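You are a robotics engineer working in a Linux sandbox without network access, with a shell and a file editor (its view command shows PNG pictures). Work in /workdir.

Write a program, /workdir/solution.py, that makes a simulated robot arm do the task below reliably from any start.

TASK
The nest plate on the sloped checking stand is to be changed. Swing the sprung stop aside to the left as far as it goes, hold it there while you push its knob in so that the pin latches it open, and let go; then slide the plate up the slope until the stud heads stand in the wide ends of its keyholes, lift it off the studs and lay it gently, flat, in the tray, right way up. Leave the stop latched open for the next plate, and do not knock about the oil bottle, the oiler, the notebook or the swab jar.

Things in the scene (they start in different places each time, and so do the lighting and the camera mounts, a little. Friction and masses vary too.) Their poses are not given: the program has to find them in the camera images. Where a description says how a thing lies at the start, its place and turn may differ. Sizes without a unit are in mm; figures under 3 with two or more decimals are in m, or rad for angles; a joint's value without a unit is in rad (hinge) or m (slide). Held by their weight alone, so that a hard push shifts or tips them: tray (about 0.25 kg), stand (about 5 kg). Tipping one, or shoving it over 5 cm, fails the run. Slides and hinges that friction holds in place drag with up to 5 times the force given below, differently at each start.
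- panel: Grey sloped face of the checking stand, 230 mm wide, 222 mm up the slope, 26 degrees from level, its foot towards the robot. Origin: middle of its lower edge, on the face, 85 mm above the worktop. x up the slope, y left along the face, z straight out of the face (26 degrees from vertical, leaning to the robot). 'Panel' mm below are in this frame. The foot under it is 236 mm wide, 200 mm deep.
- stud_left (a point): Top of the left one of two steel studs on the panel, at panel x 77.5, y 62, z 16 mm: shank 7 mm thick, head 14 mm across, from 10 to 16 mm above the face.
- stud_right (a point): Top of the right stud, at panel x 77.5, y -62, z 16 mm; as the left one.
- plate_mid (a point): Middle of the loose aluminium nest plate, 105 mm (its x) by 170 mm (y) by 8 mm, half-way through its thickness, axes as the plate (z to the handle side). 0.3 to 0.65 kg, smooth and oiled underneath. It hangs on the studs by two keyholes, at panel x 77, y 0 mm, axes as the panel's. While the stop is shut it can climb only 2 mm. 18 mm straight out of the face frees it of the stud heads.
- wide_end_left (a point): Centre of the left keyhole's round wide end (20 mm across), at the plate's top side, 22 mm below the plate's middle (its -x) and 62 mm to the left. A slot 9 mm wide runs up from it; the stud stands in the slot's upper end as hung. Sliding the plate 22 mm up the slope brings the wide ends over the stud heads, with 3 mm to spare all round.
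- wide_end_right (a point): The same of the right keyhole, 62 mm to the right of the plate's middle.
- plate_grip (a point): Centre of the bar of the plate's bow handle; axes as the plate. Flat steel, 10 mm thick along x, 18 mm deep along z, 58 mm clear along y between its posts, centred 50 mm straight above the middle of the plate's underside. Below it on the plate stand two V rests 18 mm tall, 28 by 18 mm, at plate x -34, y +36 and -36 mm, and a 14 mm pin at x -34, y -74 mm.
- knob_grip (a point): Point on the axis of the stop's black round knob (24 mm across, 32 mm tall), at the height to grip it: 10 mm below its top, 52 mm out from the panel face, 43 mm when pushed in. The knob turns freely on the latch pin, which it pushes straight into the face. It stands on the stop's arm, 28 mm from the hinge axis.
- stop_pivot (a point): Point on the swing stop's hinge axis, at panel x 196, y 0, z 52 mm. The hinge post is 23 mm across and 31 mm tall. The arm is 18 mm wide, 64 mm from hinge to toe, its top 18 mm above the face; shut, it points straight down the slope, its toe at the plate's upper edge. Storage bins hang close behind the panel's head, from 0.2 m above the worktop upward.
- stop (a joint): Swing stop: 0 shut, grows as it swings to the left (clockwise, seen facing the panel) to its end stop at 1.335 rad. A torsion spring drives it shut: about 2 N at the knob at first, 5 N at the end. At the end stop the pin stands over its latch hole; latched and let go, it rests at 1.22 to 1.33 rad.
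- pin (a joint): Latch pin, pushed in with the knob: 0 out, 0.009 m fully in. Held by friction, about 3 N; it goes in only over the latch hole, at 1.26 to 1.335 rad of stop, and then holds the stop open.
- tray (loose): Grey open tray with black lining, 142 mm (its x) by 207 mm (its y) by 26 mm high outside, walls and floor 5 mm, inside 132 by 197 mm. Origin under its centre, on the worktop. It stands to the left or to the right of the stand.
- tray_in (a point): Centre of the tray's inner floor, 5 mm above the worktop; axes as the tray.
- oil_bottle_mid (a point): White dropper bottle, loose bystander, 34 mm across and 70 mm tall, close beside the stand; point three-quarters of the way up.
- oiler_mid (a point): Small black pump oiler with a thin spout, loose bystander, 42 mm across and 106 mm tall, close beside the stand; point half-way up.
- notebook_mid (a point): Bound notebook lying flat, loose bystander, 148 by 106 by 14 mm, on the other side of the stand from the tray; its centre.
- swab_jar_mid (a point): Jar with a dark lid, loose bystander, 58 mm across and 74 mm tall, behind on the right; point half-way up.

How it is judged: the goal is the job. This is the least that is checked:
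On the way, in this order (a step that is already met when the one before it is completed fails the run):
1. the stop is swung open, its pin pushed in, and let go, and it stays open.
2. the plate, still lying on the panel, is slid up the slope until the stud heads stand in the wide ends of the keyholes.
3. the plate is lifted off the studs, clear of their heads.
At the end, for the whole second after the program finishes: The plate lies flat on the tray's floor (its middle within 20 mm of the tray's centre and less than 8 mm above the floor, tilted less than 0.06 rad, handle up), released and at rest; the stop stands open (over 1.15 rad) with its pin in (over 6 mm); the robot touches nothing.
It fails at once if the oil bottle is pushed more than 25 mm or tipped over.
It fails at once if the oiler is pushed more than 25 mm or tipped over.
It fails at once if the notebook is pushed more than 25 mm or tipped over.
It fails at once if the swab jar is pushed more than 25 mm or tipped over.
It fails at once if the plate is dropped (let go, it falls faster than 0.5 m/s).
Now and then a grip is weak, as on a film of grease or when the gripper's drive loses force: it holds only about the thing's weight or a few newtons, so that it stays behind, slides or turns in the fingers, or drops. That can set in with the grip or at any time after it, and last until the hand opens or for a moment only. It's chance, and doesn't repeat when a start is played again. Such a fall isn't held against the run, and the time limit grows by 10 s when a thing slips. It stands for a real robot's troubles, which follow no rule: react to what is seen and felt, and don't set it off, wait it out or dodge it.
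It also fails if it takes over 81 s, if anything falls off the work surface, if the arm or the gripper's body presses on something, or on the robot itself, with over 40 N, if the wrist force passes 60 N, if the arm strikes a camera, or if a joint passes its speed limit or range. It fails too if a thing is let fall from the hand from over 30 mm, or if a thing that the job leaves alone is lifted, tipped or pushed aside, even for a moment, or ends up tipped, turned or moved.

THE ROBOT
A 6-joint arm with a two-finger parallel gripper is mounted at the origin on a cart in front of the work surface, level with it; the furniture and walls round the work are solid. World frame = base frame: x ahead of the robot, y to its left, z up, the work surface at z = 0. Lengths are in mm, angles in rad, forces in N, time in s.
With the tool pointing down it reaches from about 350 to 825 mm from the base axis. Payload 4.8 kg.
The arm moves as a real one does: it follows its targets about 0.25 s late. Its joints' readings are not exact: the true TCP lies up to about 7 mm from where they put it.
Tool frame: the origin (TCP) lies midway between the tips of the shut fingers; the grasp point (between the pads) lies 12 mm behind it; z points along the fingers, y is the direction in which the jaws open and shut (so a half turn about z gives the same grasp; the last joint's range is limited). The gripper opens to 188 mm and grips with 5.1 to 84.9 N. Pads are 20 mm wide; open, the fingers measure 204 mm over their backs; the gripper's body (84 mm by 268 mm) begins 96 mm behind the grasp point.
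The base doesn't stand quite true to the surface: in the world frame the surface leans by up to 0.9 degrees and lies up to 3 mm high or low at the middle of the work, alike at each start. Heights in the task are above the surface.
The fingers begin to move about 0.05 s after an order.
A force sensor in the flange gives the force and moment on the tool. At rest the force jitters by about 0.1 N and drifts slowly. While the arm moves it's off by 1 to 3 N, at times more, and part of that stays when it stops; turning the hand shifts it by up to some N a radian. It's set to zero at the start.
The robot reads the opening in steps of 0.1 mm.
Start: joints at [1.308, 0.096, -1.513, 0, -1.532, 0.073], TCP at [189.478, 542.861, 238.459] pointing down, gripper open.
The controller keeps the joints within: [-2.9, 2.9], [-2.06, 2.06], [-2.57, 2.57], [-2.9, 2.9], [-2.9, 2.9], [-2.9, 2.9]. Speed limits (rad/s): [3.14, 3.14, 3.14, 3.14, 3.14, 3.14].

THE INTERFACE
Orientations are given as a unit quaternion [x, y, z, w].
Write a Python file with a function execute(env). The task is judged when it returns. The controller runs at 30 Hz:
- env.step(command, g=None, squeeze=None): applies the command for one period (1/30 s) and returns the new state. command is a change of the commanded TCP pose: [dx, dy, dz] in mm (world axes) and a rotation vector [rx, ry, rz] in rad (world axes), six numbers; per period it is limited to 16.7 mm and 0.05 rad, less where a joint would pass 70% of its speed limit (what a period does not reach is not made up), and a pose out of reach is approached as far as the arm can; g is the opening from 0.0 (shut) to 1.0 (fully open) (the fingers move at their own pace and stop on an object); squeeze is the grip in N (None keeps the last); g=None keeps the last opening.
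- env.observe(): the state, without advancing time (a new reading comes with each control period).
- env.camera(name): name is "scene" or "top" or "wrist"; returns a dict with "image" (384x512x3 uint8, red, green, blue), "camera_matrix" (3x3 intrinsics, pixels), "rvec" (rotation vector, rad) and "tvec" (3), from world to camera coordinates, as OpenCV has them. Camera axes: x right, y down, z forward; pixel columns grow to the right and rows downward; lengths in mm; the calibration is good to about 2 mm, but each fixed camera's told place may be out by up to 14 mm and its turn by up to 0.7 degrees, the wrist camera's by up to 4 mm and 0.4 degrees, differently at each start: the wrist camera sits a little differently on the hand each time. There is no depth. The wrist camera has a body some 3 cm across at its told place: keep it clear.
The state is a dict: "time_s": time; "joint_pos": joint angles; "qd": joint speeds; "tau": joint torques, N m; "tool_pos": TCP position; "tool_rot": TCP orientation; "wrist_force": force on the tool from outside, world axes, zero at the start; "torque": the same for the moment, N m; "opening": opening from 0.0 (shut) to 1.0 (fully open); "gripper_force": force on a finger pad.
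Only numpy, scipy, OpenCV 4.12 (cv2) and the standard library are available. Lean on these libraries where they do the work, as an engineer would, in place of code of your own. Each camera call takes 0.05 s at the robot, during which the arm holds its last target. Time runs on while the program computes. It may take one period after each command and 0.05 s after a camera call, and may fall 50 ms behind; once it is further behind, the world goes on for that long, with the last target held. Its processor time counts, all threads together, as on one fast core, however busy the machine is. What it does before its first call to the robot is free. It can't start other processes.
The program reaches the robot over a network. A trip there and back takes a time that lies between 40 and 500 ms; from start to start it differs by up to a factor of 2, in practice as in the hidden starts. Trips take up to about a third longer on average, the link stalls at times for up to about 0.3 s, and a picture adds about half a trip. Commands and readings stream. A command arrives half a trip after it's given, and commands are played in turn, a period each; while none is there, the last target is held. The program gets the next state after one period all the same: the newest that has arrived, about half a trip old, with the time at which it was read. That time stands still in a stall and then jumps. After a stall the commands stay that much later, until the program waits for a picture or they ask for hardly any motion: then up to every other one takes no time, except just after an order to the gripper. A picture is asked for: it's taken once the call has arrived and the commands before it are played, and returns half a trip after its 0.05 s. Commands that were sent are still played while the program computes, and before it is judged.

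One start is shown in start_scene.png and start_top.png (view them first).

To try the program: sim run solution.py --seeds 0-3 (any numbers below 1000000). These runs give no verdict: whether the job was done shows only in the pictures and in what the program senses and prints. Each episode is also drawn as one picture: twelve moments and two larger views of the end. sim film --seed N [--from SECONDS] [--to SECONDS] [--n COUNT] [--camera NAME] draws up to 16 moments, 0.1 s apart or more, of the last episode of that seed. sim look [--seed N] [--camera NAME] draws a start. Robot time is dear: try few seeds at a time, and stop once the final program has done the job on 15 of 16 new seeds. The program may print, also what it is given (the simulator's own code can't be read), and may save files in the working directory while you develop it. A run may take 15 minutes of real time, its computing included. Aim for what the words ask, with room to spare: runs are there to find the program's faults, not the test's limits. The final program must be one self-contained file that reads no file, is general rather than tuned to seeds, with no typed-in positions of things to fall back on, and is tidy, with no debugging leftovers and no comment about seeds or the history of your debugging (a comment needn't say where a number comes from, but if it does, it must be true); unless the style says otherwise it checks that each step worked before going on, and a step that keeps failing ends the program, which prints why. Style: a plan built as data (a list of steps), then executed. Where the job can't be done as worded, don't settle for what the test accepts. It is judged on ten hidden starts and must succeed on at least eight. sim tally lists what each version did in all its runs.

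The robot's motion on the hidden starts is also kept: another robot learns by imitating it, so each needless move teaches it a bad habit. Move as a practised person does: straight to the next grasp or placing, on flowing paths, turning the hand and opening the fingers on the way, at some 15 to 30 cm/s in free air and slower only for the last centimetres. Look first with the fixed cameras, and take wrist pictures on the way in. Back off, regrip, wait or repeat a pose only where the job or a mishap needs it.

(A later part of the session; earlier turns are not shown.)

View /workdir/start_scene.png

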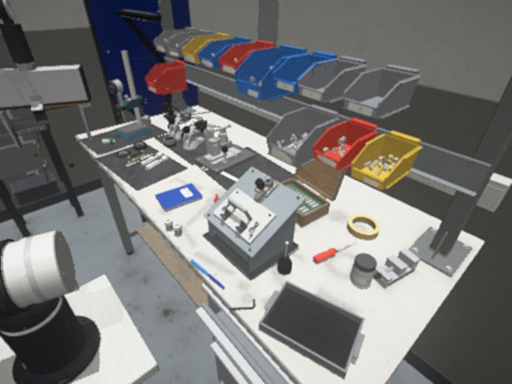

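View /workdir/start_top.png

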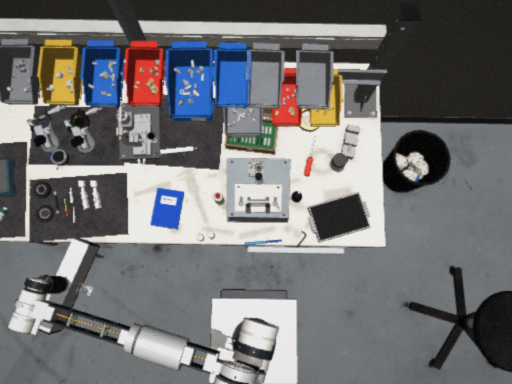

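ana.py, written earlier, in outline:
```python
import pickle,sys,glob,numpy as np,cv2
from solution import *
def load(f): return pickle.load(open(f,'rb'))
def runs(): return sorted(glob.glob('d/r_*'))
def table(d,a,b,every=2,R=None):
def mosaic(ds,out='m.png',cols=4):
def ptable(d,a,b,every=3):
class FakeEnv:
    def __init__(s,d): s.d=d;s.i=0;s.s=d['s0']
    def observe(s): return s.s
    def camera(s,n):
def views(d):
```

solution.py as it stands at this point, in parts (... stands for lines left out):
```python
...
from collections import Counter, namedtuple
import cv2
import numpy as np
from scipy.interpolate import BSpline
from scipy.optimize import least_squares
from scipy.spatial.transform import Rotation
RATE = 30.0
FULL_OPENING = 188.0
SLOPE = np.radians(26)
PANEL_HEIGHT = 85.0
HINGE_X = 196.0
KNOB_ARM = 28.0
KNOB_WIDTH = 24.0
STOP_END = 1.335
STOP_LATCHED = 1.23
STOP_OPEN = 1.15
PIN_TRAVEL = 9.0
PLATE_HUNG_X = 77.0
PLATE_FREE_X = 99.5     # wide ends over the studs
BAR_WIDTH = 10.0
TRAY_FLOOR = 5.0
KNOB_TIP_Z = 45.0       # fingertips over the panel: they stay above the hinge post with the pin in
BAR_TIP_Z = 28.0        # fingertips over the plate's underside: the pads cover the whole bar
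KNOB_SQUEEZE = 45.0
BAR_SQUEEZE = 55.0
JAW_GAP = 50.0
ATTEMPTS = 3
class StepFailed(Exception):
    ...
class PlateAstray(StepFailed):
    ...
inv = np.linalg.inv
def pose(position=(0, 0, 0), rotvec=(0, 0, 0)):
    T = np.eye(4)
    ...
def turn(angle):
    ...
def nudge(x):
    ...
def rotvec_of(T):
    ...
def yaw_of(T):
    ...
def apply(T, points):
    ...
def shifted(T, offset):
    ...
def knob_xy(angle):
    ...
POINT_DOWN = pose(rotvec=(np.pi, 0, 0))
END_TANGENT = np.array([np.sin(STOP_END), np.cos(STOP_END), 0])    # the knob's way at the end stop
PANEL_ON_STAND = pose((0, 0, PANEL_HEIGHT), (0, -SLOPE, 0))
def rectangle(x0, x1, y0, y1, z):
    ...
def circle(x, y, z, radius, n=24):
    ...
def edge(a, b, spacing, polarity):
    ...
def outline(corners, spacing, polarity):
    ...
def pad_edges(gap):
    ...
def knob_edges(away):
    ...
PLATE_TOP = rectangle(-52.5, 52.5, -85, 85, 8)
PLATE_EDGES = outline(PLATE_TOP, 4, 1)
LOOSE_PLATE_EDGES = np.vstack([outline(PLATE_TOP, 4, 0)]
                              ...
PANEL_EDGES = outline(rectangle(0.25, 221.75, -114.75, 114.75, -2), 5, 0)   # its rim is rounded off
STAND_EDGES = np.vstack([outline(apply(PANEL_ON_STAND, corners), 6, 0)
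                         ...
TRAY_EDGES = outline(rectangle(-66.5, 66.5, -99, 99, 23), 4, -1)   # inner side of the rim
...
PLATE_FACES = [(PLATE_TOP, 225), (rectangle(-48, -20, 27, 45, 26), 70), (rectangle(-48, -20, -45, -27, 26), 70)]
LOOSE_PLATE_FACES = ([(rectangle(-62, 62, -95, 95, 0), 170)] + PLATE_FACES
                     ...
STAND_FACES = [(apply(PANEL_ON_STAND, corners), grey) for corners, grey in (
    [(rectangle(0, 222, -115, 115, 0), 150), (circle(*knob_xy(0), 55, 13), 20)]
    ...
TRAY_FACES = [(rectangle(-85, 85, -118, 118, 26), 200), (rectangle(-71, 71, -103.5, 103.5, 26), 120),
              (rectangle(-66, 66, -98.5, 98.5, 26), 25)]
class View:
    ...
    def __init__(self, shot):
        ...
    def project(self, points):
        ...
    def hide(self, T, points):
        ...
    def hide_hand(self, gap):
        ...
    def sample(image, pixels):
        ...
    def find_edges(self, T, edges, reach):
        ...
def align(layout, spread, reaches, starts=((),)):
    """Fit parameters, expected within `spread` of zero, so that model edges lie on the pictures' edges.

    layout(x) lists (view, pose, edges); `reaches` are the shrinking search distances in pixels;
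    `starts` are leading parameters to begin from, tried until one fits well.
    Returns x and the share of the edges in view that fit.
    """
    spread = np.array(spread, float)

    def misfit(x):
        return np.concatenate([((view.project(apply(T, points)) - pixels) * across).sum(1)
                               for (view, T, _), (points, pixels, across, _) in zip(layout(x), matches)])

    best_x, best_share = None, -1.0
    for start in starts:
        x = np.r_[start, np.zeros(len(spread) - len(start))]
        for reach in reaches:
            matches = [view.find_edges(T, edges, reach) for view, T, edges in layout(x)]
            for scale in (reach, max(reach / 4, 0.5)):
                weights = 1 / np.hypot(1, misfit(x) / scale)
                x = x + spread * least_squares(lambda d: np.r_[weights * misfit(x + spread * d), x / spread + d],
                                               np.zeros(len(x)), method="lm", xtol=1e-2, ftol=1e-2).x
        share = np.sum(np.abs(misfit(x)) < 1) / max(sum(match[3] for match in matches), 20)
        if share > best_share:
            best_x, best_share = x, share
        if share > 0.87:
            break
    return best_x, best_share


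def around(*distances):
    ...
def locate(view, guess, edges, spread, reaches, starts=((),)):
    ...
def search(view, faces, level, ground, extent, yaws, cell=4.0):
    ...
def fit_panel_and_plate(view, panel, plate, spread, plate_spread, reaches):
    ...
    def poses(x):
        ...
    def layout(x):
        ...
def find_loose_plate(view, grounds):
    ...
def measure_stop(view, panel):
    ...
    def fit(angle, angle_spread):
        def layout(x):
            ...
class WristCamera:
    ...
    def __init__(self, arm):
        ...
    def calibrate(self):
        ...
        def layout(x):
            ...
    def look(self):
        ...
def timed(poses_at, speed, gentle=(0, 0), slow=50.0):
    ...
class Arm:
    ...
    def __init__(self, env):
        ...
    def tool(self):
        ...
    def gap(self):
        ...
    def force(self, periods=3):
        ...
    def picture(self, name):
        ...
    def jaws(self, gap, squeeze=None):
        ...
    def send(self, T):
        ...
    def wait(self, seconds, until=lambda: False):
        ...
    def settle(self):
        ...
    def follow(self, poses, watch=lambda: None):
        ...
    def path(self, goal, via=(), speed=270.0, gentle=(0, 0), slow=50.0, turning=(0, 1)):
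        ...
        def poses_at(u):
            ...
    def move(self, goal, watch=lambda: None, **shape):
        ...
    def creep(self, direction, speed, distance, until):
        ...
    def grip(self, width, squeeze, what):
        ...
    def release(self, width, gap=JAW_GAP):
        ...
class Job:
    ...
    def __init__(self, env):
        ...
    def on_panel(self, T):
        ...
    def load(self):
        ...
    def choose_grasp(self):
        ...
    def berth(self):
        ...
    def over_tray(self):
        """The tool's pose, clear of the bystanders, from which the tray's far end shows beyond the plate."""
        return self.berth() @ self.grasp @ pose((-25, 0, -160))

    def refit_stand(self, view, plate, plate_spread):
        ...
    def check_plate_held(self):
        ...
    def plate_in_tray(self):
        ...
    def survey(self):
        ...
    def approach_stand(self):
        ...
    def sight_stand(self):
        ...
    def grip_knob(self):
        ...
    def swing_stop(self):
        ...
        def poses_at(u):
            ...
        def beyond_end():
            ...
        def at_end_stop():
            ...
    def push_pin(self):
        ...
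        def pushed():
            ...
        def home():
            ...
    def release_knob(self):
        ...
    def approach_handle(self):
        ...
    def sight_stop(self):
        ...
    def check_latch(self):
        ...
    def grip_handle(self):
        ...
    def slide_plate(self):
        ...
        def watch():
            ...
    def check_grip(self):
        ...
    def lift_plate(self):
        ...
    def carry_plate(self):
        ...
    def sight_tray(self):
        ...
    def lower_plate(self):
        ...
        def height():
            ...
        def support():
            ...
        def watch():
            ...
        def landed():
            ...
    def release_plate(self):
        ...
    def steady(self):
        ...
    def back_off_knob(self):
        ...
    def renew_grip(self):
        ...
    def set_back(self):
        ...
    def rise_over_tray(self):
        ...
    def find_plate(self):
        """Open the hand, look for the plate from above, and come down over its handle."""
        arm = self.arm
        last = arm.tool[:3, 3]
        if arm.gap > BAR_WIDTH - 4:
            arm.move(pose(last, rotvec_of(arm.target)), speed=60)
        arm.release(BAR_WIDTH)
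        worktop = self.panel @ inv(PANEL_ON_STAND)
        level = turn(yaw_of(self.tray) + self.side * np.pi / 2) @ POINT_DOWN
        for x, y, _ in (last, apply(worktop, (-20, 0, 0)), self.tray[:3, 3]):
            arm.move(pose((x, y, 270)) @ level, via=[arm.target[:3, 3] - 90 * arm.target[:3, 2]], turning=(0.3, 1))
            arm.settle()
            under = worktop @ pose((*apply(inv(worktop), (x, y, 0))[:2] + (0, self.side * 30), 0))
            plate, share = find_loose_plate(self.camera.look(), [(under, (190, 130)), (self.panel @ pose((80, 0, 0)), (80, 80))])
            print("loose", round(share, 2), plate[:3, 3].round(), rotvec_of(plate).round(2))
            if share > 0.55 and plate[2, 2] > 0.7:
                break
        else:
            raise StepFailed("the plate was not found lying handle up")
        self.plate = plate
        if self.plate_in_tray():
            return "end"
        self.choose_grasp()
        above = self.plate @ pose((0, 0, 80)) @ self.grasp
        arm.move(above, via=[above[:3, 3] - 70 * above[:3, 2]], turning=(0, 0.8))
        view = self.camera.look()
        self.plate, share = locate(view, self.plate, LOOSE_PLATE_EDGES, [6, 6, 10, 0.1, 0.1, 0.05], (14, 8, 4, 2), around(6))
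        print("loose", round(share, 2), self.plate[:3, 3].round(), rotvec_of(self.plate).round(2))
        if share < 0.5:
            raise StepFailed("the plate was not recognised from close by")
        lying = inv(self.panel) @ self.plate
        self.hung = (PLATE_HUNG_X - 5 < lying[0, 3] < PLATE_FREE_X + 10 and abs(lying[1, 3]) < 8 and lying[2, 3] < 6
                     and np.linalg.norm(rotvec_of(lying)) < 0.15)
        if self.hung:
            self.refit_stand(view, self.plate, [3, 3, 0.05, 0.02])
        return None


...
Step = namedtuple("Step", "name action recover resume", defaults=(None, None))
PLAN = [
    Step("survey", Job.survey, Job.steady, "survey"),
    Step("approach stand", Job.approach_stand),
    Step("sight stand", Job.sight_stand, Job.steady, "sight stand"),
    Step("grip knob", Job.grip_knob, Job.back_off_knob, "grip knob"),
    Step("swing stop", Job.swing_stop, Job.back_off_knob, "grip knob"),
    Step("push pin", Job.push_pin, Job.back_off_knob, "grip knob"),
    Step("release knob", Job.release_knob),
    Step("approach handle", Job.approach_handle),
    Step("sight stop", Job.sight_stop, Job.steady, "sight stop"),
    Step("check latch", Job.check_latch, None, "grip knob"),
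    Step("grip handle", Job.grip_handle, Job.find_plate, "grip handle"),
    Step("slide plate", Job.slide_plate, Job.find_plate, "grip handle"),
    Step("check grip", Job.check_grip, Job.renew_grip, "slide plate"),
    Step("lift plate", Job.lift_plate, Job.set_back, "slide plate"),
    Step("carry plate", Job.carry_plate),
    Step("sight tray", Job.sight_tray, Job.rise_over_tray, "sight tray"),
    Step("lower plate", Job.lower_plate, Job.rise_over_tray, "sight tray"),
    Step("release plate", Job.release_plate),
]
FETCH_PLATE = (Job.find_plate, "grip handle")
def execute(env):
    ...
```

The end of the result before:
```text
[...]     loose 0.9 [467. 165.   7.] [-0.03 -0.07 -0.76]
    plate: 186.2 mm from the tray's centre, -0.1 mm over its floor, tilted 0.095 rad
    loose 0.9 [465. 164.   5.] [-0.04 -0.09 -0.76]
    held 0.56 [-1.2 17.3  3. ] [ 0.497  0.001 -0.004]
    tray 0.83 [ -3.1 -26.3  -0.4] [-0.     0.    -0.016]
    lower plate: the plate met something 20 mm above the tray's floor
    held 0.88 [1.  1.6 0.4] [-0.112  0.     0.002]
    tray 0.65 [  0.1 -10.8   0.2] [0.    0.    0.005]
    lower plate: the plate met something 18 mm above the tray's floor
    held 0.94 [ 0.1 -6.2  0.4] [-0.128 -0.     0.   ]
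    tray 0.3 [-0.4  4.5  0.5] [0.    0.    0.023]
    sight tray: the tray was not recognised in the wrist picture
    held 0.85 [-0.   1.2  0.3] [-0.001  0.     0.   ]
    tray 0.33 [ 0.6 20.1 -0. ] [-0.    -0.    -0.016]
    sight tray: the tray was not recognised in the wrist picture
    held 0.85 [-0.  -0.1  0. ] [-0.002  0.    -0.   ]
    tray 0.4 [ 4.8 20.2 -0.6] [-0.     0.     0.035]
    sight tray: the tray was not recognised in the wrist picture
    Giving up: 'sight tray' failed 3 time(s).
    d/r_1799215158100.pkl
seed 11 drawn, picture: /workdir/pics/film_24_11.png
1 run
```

```bash
cd /workdir; python3 -c "
from ana import *
ds=[load(f) for f in runs()]
ds[0]['shots']=ds[0]['shots'][-5:];ds[1]['shots']=ds[1]['shots'][3:]
mosaic(ds)"; sim film --seed 11 --from 16 --to 31 --n 16
```

View /workdir/m.png

View /workdir/pics/film_23_10.png

```text
picture: /workdir/pics/part_0_11.png
```

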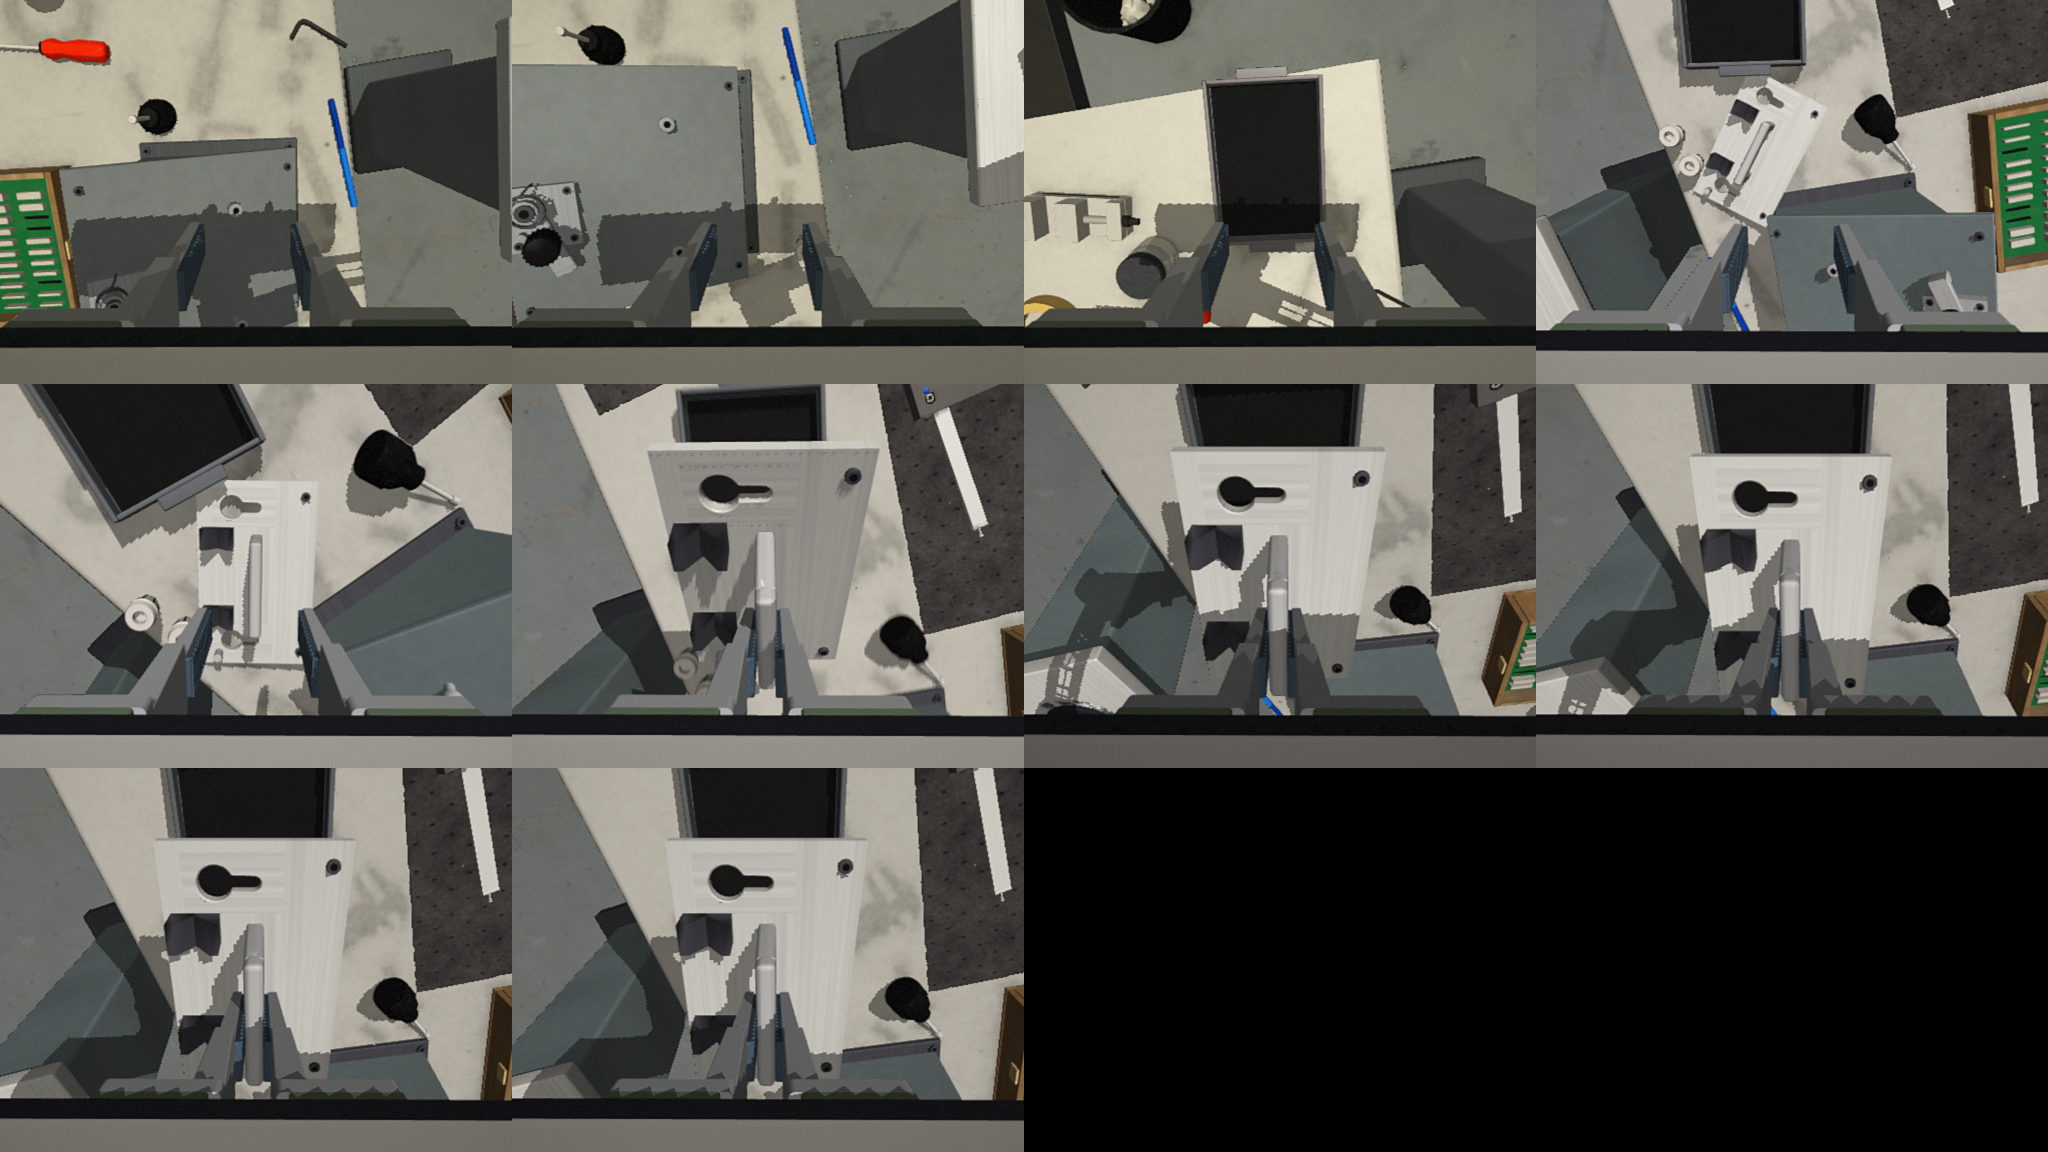

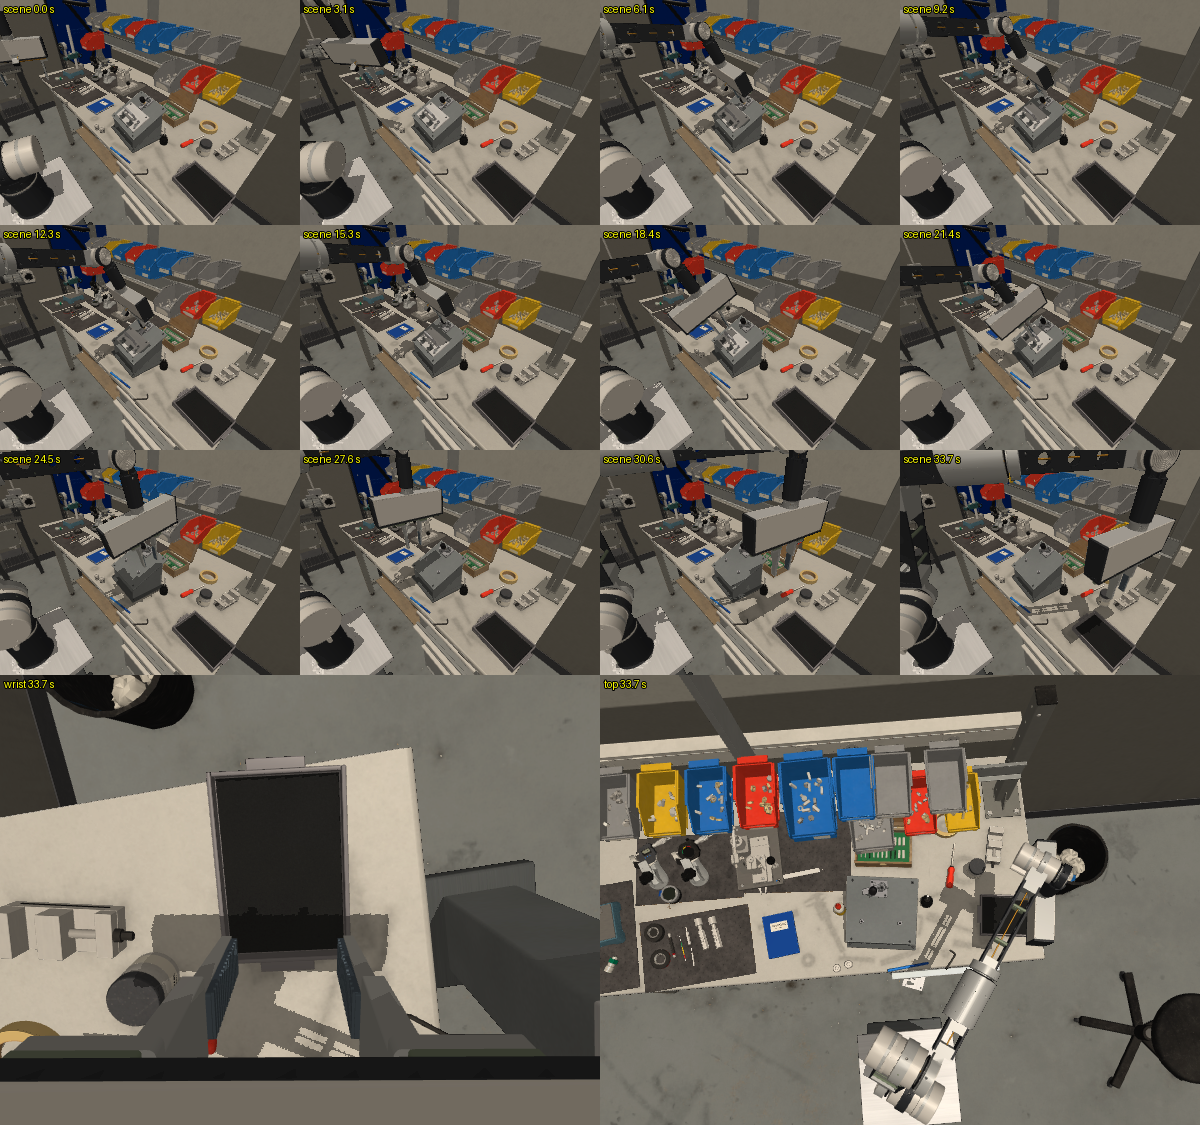

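```bash
cd /workdir; cat > t5.py <<'E'
from ana import *
for f in ['old/r_1799214668003.pkl','old/r_1799214409111.pkl','old/r_1799214871108.pkl']:
    d=load(f);j,top,V=views(d);m=dict(d['marks'])
    print(f,np.array([s['gripper_force'] for _,_,s in d['log'][m['slide plate']:m['release plate']:8]]).round())
    side=1 if V[2].tool[1,0]>0 else -1
    G=pose((0,0,28))@turn(side*np.pi/2)@POINT_DOWN
    for v in V[2:-1]:
        p,q=locate(v,v.tool@inv(G),LOOSE_PLATE_EDGES,[1,5,10,.06,.003,.003],(12,6,3,2,2));E=G@inv(v.tool)@p;print(round(q,2),E[:3,3],rotvec_of(E)*1e3)
E
python3 t5.py
```

```text
old/r_1799214668003.pkl [55. 55. 55. 55. 55. 55. 55. 55. 55. 55. 55. 55. 55. 55. 55. 55. 55. 55. 55. 55. 55. 55. 55. 55. 55. 55. 55. 55.]
0.89 [-0.15 -0.4  -0.4 ] [ 7.26 -0.17 -1.7 ]
0.94 [ 0.04 -0.51 -4.35] [12.71 -0.09  0.03]
old/r_1799214409111.pkl [55. 29. 29. 29. 29. 29. 29. 55. 55. 55. 55. 55. 55. 55. 55. 55. 55. 55. 55. 55. 55. 55. 55. 55. 55. 55. 55. 55. 55. 55.]
0.93 [-1.05  0.03  1.61] [15.71  0.08 -0.61]
0.92 [-0.09  0.34 -5.07] [17.5   0.03  0.72]
old/r_1799214871108.pkl [55. 55. 55. 55. 55. 55. 55. 55. 55. 55. 55. 55. 55. 55. 55. 55. 55. 55. 55. 55. 55. 55. 55. 55.]
0.91 [-0.24 -0.29 -0.52] [ 2.84 -0.04  0.47]
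0.92 [-0.3  -0.33 -0.53] [1.44 0.01 0.05]
0.97 [-0.23 -1.48 -1.44] [-14.13   0.19  -0.63]
```

```bash
cd /workdir; python3 - <<'E'
exec(open('ed.py').read())
rep("""        share = np.sum(np.abs(misfit(x)) < 1) / max(sum(match[3] for match in matches), 20)""",
"""        in_view = max(sum(match[3] for match in matches), sum(len(edges) for _, _, edges in layout(x)) / 3)
        share = np.sum(np.abs(misfit(x)) < 1) / in_view""")
rep("Returns x and the share of the edges in view that fit.","Returns x and the share of the edges in view that fit; at least a third count as in view.")
rep("""        return self.berth() @ self.grasp @ pose((-25, 0, -160))""","""        return self.tray @ pose((0, -25 * self.side, 193)) @ turn(self.side * np.pi / 2) @ POINT_DOWN""")
rep("""        level = turn(yaw_of(self.tray) + self.side * np.pi / 2) @ POINT_DOWN
""","""        level = rotvec_of(self.over_tray())
""")
rep("pose((x, y, 270)) @ level","pose((x, y, 270), level)")
save()
E
mv d/r_* old/; cat solution.py wrap.py > dev.py; sim run dev.py --seeds 12-19 | grep -v drawn
```

```text
seed 12: ran (23.14 s, 0.28 s of it while the program computed)
  peaks (forces smoothed over 0.04 s; joint_speed as a share of its limit): {'wrist_N': 18.68, 'joint_speed': 0.41}
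  printed:
    survey 0.79 0.92 [476.  -4.] -0.17 [ 508. -336.] 0.28
    fit [ 1.  -0.3  1.2] [77.2 -0.2 -0. ] 0.97
    swing -0.3 [-7.  -2.1  5. ]
    push 8.7 [-10.1  -2.2  12.7]
    fit [ 0.3 -0.9  0. ] [77.   0.2  0. ] 1.0
    stop: 1.23 rad open, pin 9.6 mm in
    fit [-0.3 -0.7  0.2] [99.7  0.3  0.4] 0.95
    slide [ 0.23  0.31 -0.14] [-2.8 -0.5 -4.3] [ 0.3  0.2 28.1]
    held 0.95 [ 0.4  0.  -0.5] [ 0.001 -0.    -0.001]
    tray 0.96 [ 2.2 -2.5 -1.7] [ 0.    -0.     0.014]
    lower 0.4 3.1
    plate: 1.0 mm from the tray's centre, 1.5 mm over its floor, tilted 0.004 rad
    Done: the stop is latched open and the plate lies in the tray.
    d/r_1799215236267.pkl
seed 13: ran (23.9 s, 0.18 s of it while the program computed)
  peaks (forces smoothed over 0.04 s; joint_speed as a share of its limit): {'wrist_N': 14.66, 'joint_speed': 0.4}
  printed:
    survey 0.83 0.86 [488.  20.] 0.0 [ 536. -400.] 0.14
    fit [-1.9 -0.6  3. ] [77.3 -0.1 -0. ] 0.97
    swing 1.0 [-7.2 -0.8  4.3]
    push 8.8 [-9.5 -2.9  7.3]
    fit [ 0.3 -0.4 -0.5] [77.5  0.3 -0. ] 0.99
    stop: 1.23 rad open, pin 9.0 mm in
    fit [-0.3 -0.1 -0.1] [100.3  -0.    1. ] 0.98
    slide [ 0.74 -0.03  0.51] [-2.5  0.6 -4.9] [ 0.4 -0.2 28.4]
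    held 0.93 [ 0.2 -0.1 -0.4] [-0.006 -0.    -0.001]
    tray 0.97 [ 5.8  1.2 -0.7] [0.    0.    0.011]
    lower -1.8 2.6
    plate: 1.6 mm from the tray's centre, -0.9 mm over its floor, tilted 0.003 rad
    Done: the stop is latched open and the plate lies in the tray.
    d/r_1799215238181.pkl
seed 14: ran (25.26 s, 0.28 s of it while the program computed)
  peaks (forces smoothed over 0.04 s; joint_speed as a share of its limit): {'wrist_N': 14.87, 'joint_speed': 0.39}
  printed:
    survey 0.79 0.86 [452. -12.] 0.09 [ 532. -396.] 0.42
    fit [-2.6  1.   3.1] [77.1 -0.2 -0. ] 0.97
    swing 0.6 [-6.8 -2.9  2.4]
    push 8.7 [-9.1 -3.2  5. ]
    fit [-0.5 -1.3  0.4] [77.4  0.3  0. ] 0.93
    stop: 1.23 rad open, pin 9.2 mm in
    fit [-0.7 -0.4 -0.1] [101.3   0.7   0.8] 0.96
    slide [1.89 0.74 0.28] [-2.2 -0.1 -4.2] [ 0.2 -0.6 28.6]
    fit [0.1 0.  0.1] [101.    0.8   0.7] 0.95
    slide [1.4  0.79 0.21] [-1.6 -0.6 -3.3] [ 0.3 -0.5 28.5]
    fit [-0.1  0.   0. ] [100.5  -0.9   0.8] 0.97
    slide [ 1.05 -0.89  0.3 ] [-2.3  0.  -3.1] [ 0.3 -0.5 28.5]
    held 0.85 [ 0.4 -0.  -0.5] [-0.008 -0.    -0.   ]
    tray 1.0 [ 1.4 -0.4 -1.1] [ 0.    -0.    -0.013]
    lower -2.0 2.6
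    plate: 1.4 mm from the tray's centre, -1.1 mm over its floor, tilted 0.006 rad
    Done: the stop is latched open and the plate lies in the tray.
    d/r_1799215242489.pkl
seed 15: ran (31.27 s, 0.55 s of it while the program computed)
  peaks (forces smoothed over 0.04 s; joint_speed as a share of its limit): {'wrist_N': 20.43, 'joint_speed': 0.39}
  printed:
    survey 0.77 0.84 [428.  -8.] 0.09 [ 540. -396.] 0.28
    fit [ 1.3 -0.8  0.9] [77.5 -0.3  0. ] 0.89
    swing 1.0 [-7.4 -0.3  8. ]
    push 8.9 [-12.2  -1.5  11.6]
    fit [1.1 2.7 1. ] [77.1 -0.2 -0. ] 0.94
    stop: 1.23 rad open, pin 10.8 mm in
    fit [ 0.3 -1.2 -1.2] [98.7  0.5  0.7] 0.98
    slide [-0.64  0.52  0.21] [-2.3 -0.2 -4.9] [ 0.6  0.5 29.1]
    held 0.91 [ 0.4  0.  -0.3] [ 0.009 -0.     0.   ]
    tray 0.98 [6.4 1.6 6.8] [-0.001 -0.     0.004]
    lower plate: the tray's floor was not felt
    held 0.87 [ 0.1  0.  -0.1] [ 0.001 -0.     0.   ]
    tray 0.86 [-1.2 -0.2 -3.8] [ 0.001  0.    -0.005]
    lower -4.9 2.7
    plate: 1.2 mm from the tray's centre, -2.4 mm over its floor, tilted 0.011 rad
    Done: the stop is latched open and the plate lies in the tray.
    d/r_1799215250777.pkl
seed 16: ran (23.42 s, 0.37 s of it while the program computed)
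  peaks (forces smoothed over 0.04 s; joint_speed as a share of its limit): {'wrist_N': 14.6, 'joint_speed': 0.4}
  printed:
    survey 0.73 0.92 [440.  12.] -0.09 [452. 356.] 0.14
    fit [ 1.  -1.4  1.6] [77.3 -0.1 -0. ] 0.98
    swing 0.7 [-6.8 -2.1  7. ]
    push 8.7 [-6.1 -4.  12.2]
    fit [ 3.4  2.  -2.1] [77.4 -0.7 -0. ] 0.94
    stop: 1.23 rad open, pin 7.8 mm in
    fit [-0.3 -1.2  0.4] [99.7  1.   0.6] 0.93
    slide [0.25 1.02 0.07] [-1.6  0.2 -4. ] [ 0.5 -0.  27.9]
    held 0.88 [ 0.3  0.2 -1. ] [ 0.009  0.    -0.   ]
    tray 0.96 [ 2.4 -1.3  0.9] [ 0.   -0.    0.01]
    lower -1.4 3.6
    plate: 1.2 mm from the tray's centre, -0.1 mm over its floor, tilted 0.012 rad
    Done: the stop is latched open and the plate lies in the tray.
    d/r_1799215263704.pkl
seed 17: ran (23.59 s, 0.28 s of it while the program computed)
  peaks (forces smoothed over 0.04 s; joint_speed as a share of its limit): {'wrist_N': 15.25, 'joint_speed': 0.38}
  printed:
    survey 0.69 0.92 [424. -32.] 0.0 [ 484. -376.] 0.28
    fit [-0.7  1.   3. ] [77.2 -0.2 -0. ] 0.98
    swing 0.2 [-6.6 -3.8  6.2]
    push 8.8 [-6.6 -2.3 11.9]
    fit [ 3.2  1.1 -2. ] [77.3  0.3 -0. ] 0.98
    stop: 1.23 rad open, pin 8.2 mm in
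    fit [-0.5 -0.3  0.4] [100.3  -0.4   0.5] 0.97
    slide [ 0.74 -0.45  0.04] [-2.8  1.  -4.4] [ 0.4  0.5 28.2]
    held 0.95 [ 0.4 -0.1 -0.7] [-0.004 -0.    -0.   ]
    tray 0.95 [ 9.5 -1.7 -0.8] [0.    0.    0.008]
    lower -1.9 2.5
    plate: 1.2 mm from the tray's centre, -0.6 mm over its floor, tilted 0.004 rad
    Done: the stop is latched open and the plate lies in the tray.
    d/r_1799215264923.pkl
seed 18: ran (22.5 s, 0.12 s of it while the program computed)
  peaks (forces smoothed over 0.04 s; joint_speed as a share of its limit): {'wrist_N': 14.18, 'joint_speed': 0.42}
  printed:
    survey 0.81 0.92 [448.  52.] -0.09 [ 540. -328.] -0.28
    fit [-2.1  0.4  3.2] [77.4 -0.2 -0. ] 0.9
    swing 0.9 [-7.  -1.1  1.6]
    push 8.8 [-8.4 -1.7  5.1]
    fit [-1.3  0.2 -0.1] [77.6  0.2 -0. ] 0.94
    stop: 1.23 rad open, pin 9.0 mm in
    fit [ 0.  -0.6 -0.3] [99.8  0.4  1. ] 0.98
    slide [0.39 0.46 0.53] [-2.  -1.  -5.2] [ 0.7 -0.4 28.6]
    held 0.92 [ 0.4 -0.1 -0.4] [-0.003 -0.    -0.   ]
    tray 0.96 [ 3.4 -1.9 -4.2] [0.001 0.    0.058]
    lower 1.3 2.5
    plate: 2.1 mm from the tray's centre, 2.9 mm over its floor, tilted 0.003 rad
    Done: the stop is latched open and the plate lies in the tray.
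    d/r_1799215268880.pkl
seed 19: ran (24.27 s, 0.57 s of it while the program computed)
  peaks (forces smoothed over 0.04 s; joint_speed as a share of its limit): {'wrist_N': 16.98, 'joint_speed': 0.41}
  printed:
    survey 0.83 0.95 [484.  28.] 0.0 [560. 344.] 0.0
    fit [-2.4  2.5  3. ] [77.8 -0.8  0. ] 0.87
    swing 0.0 [-7.  -1.   3.1]
    push 8.9 [-9.3 -2.2  5.9]
    fit [-1.9  1.2  0.1] [77.6 -0.3 -0. ] 0.94
    stop: 1.23 rad open, pin 9.3 mm in
    fit [-0.1 -0.6 -0.2] [99.5  0.1  1.1] 0.94
    slide [-0.03  0.13  0.56] [-1.4 -0.4 -3. ] [ 0.7  0.4 28.1]
    held 0.92 [ 0.3  0.  -0.5] [ 0.001  0.    -0.   ]
    tray 0.93 [-6.1  2.5  2.2] [ 0.    -0.    -0.007]
    lower 0.3 2.7
    plate: 1.4 mm from the tray's centre, 2.3 mm over its floor, tilted 0.022 rad
    Done: the stop is latched open and the plate lies in the tray.
    d/r_1799215277959.pkl
8 run
```

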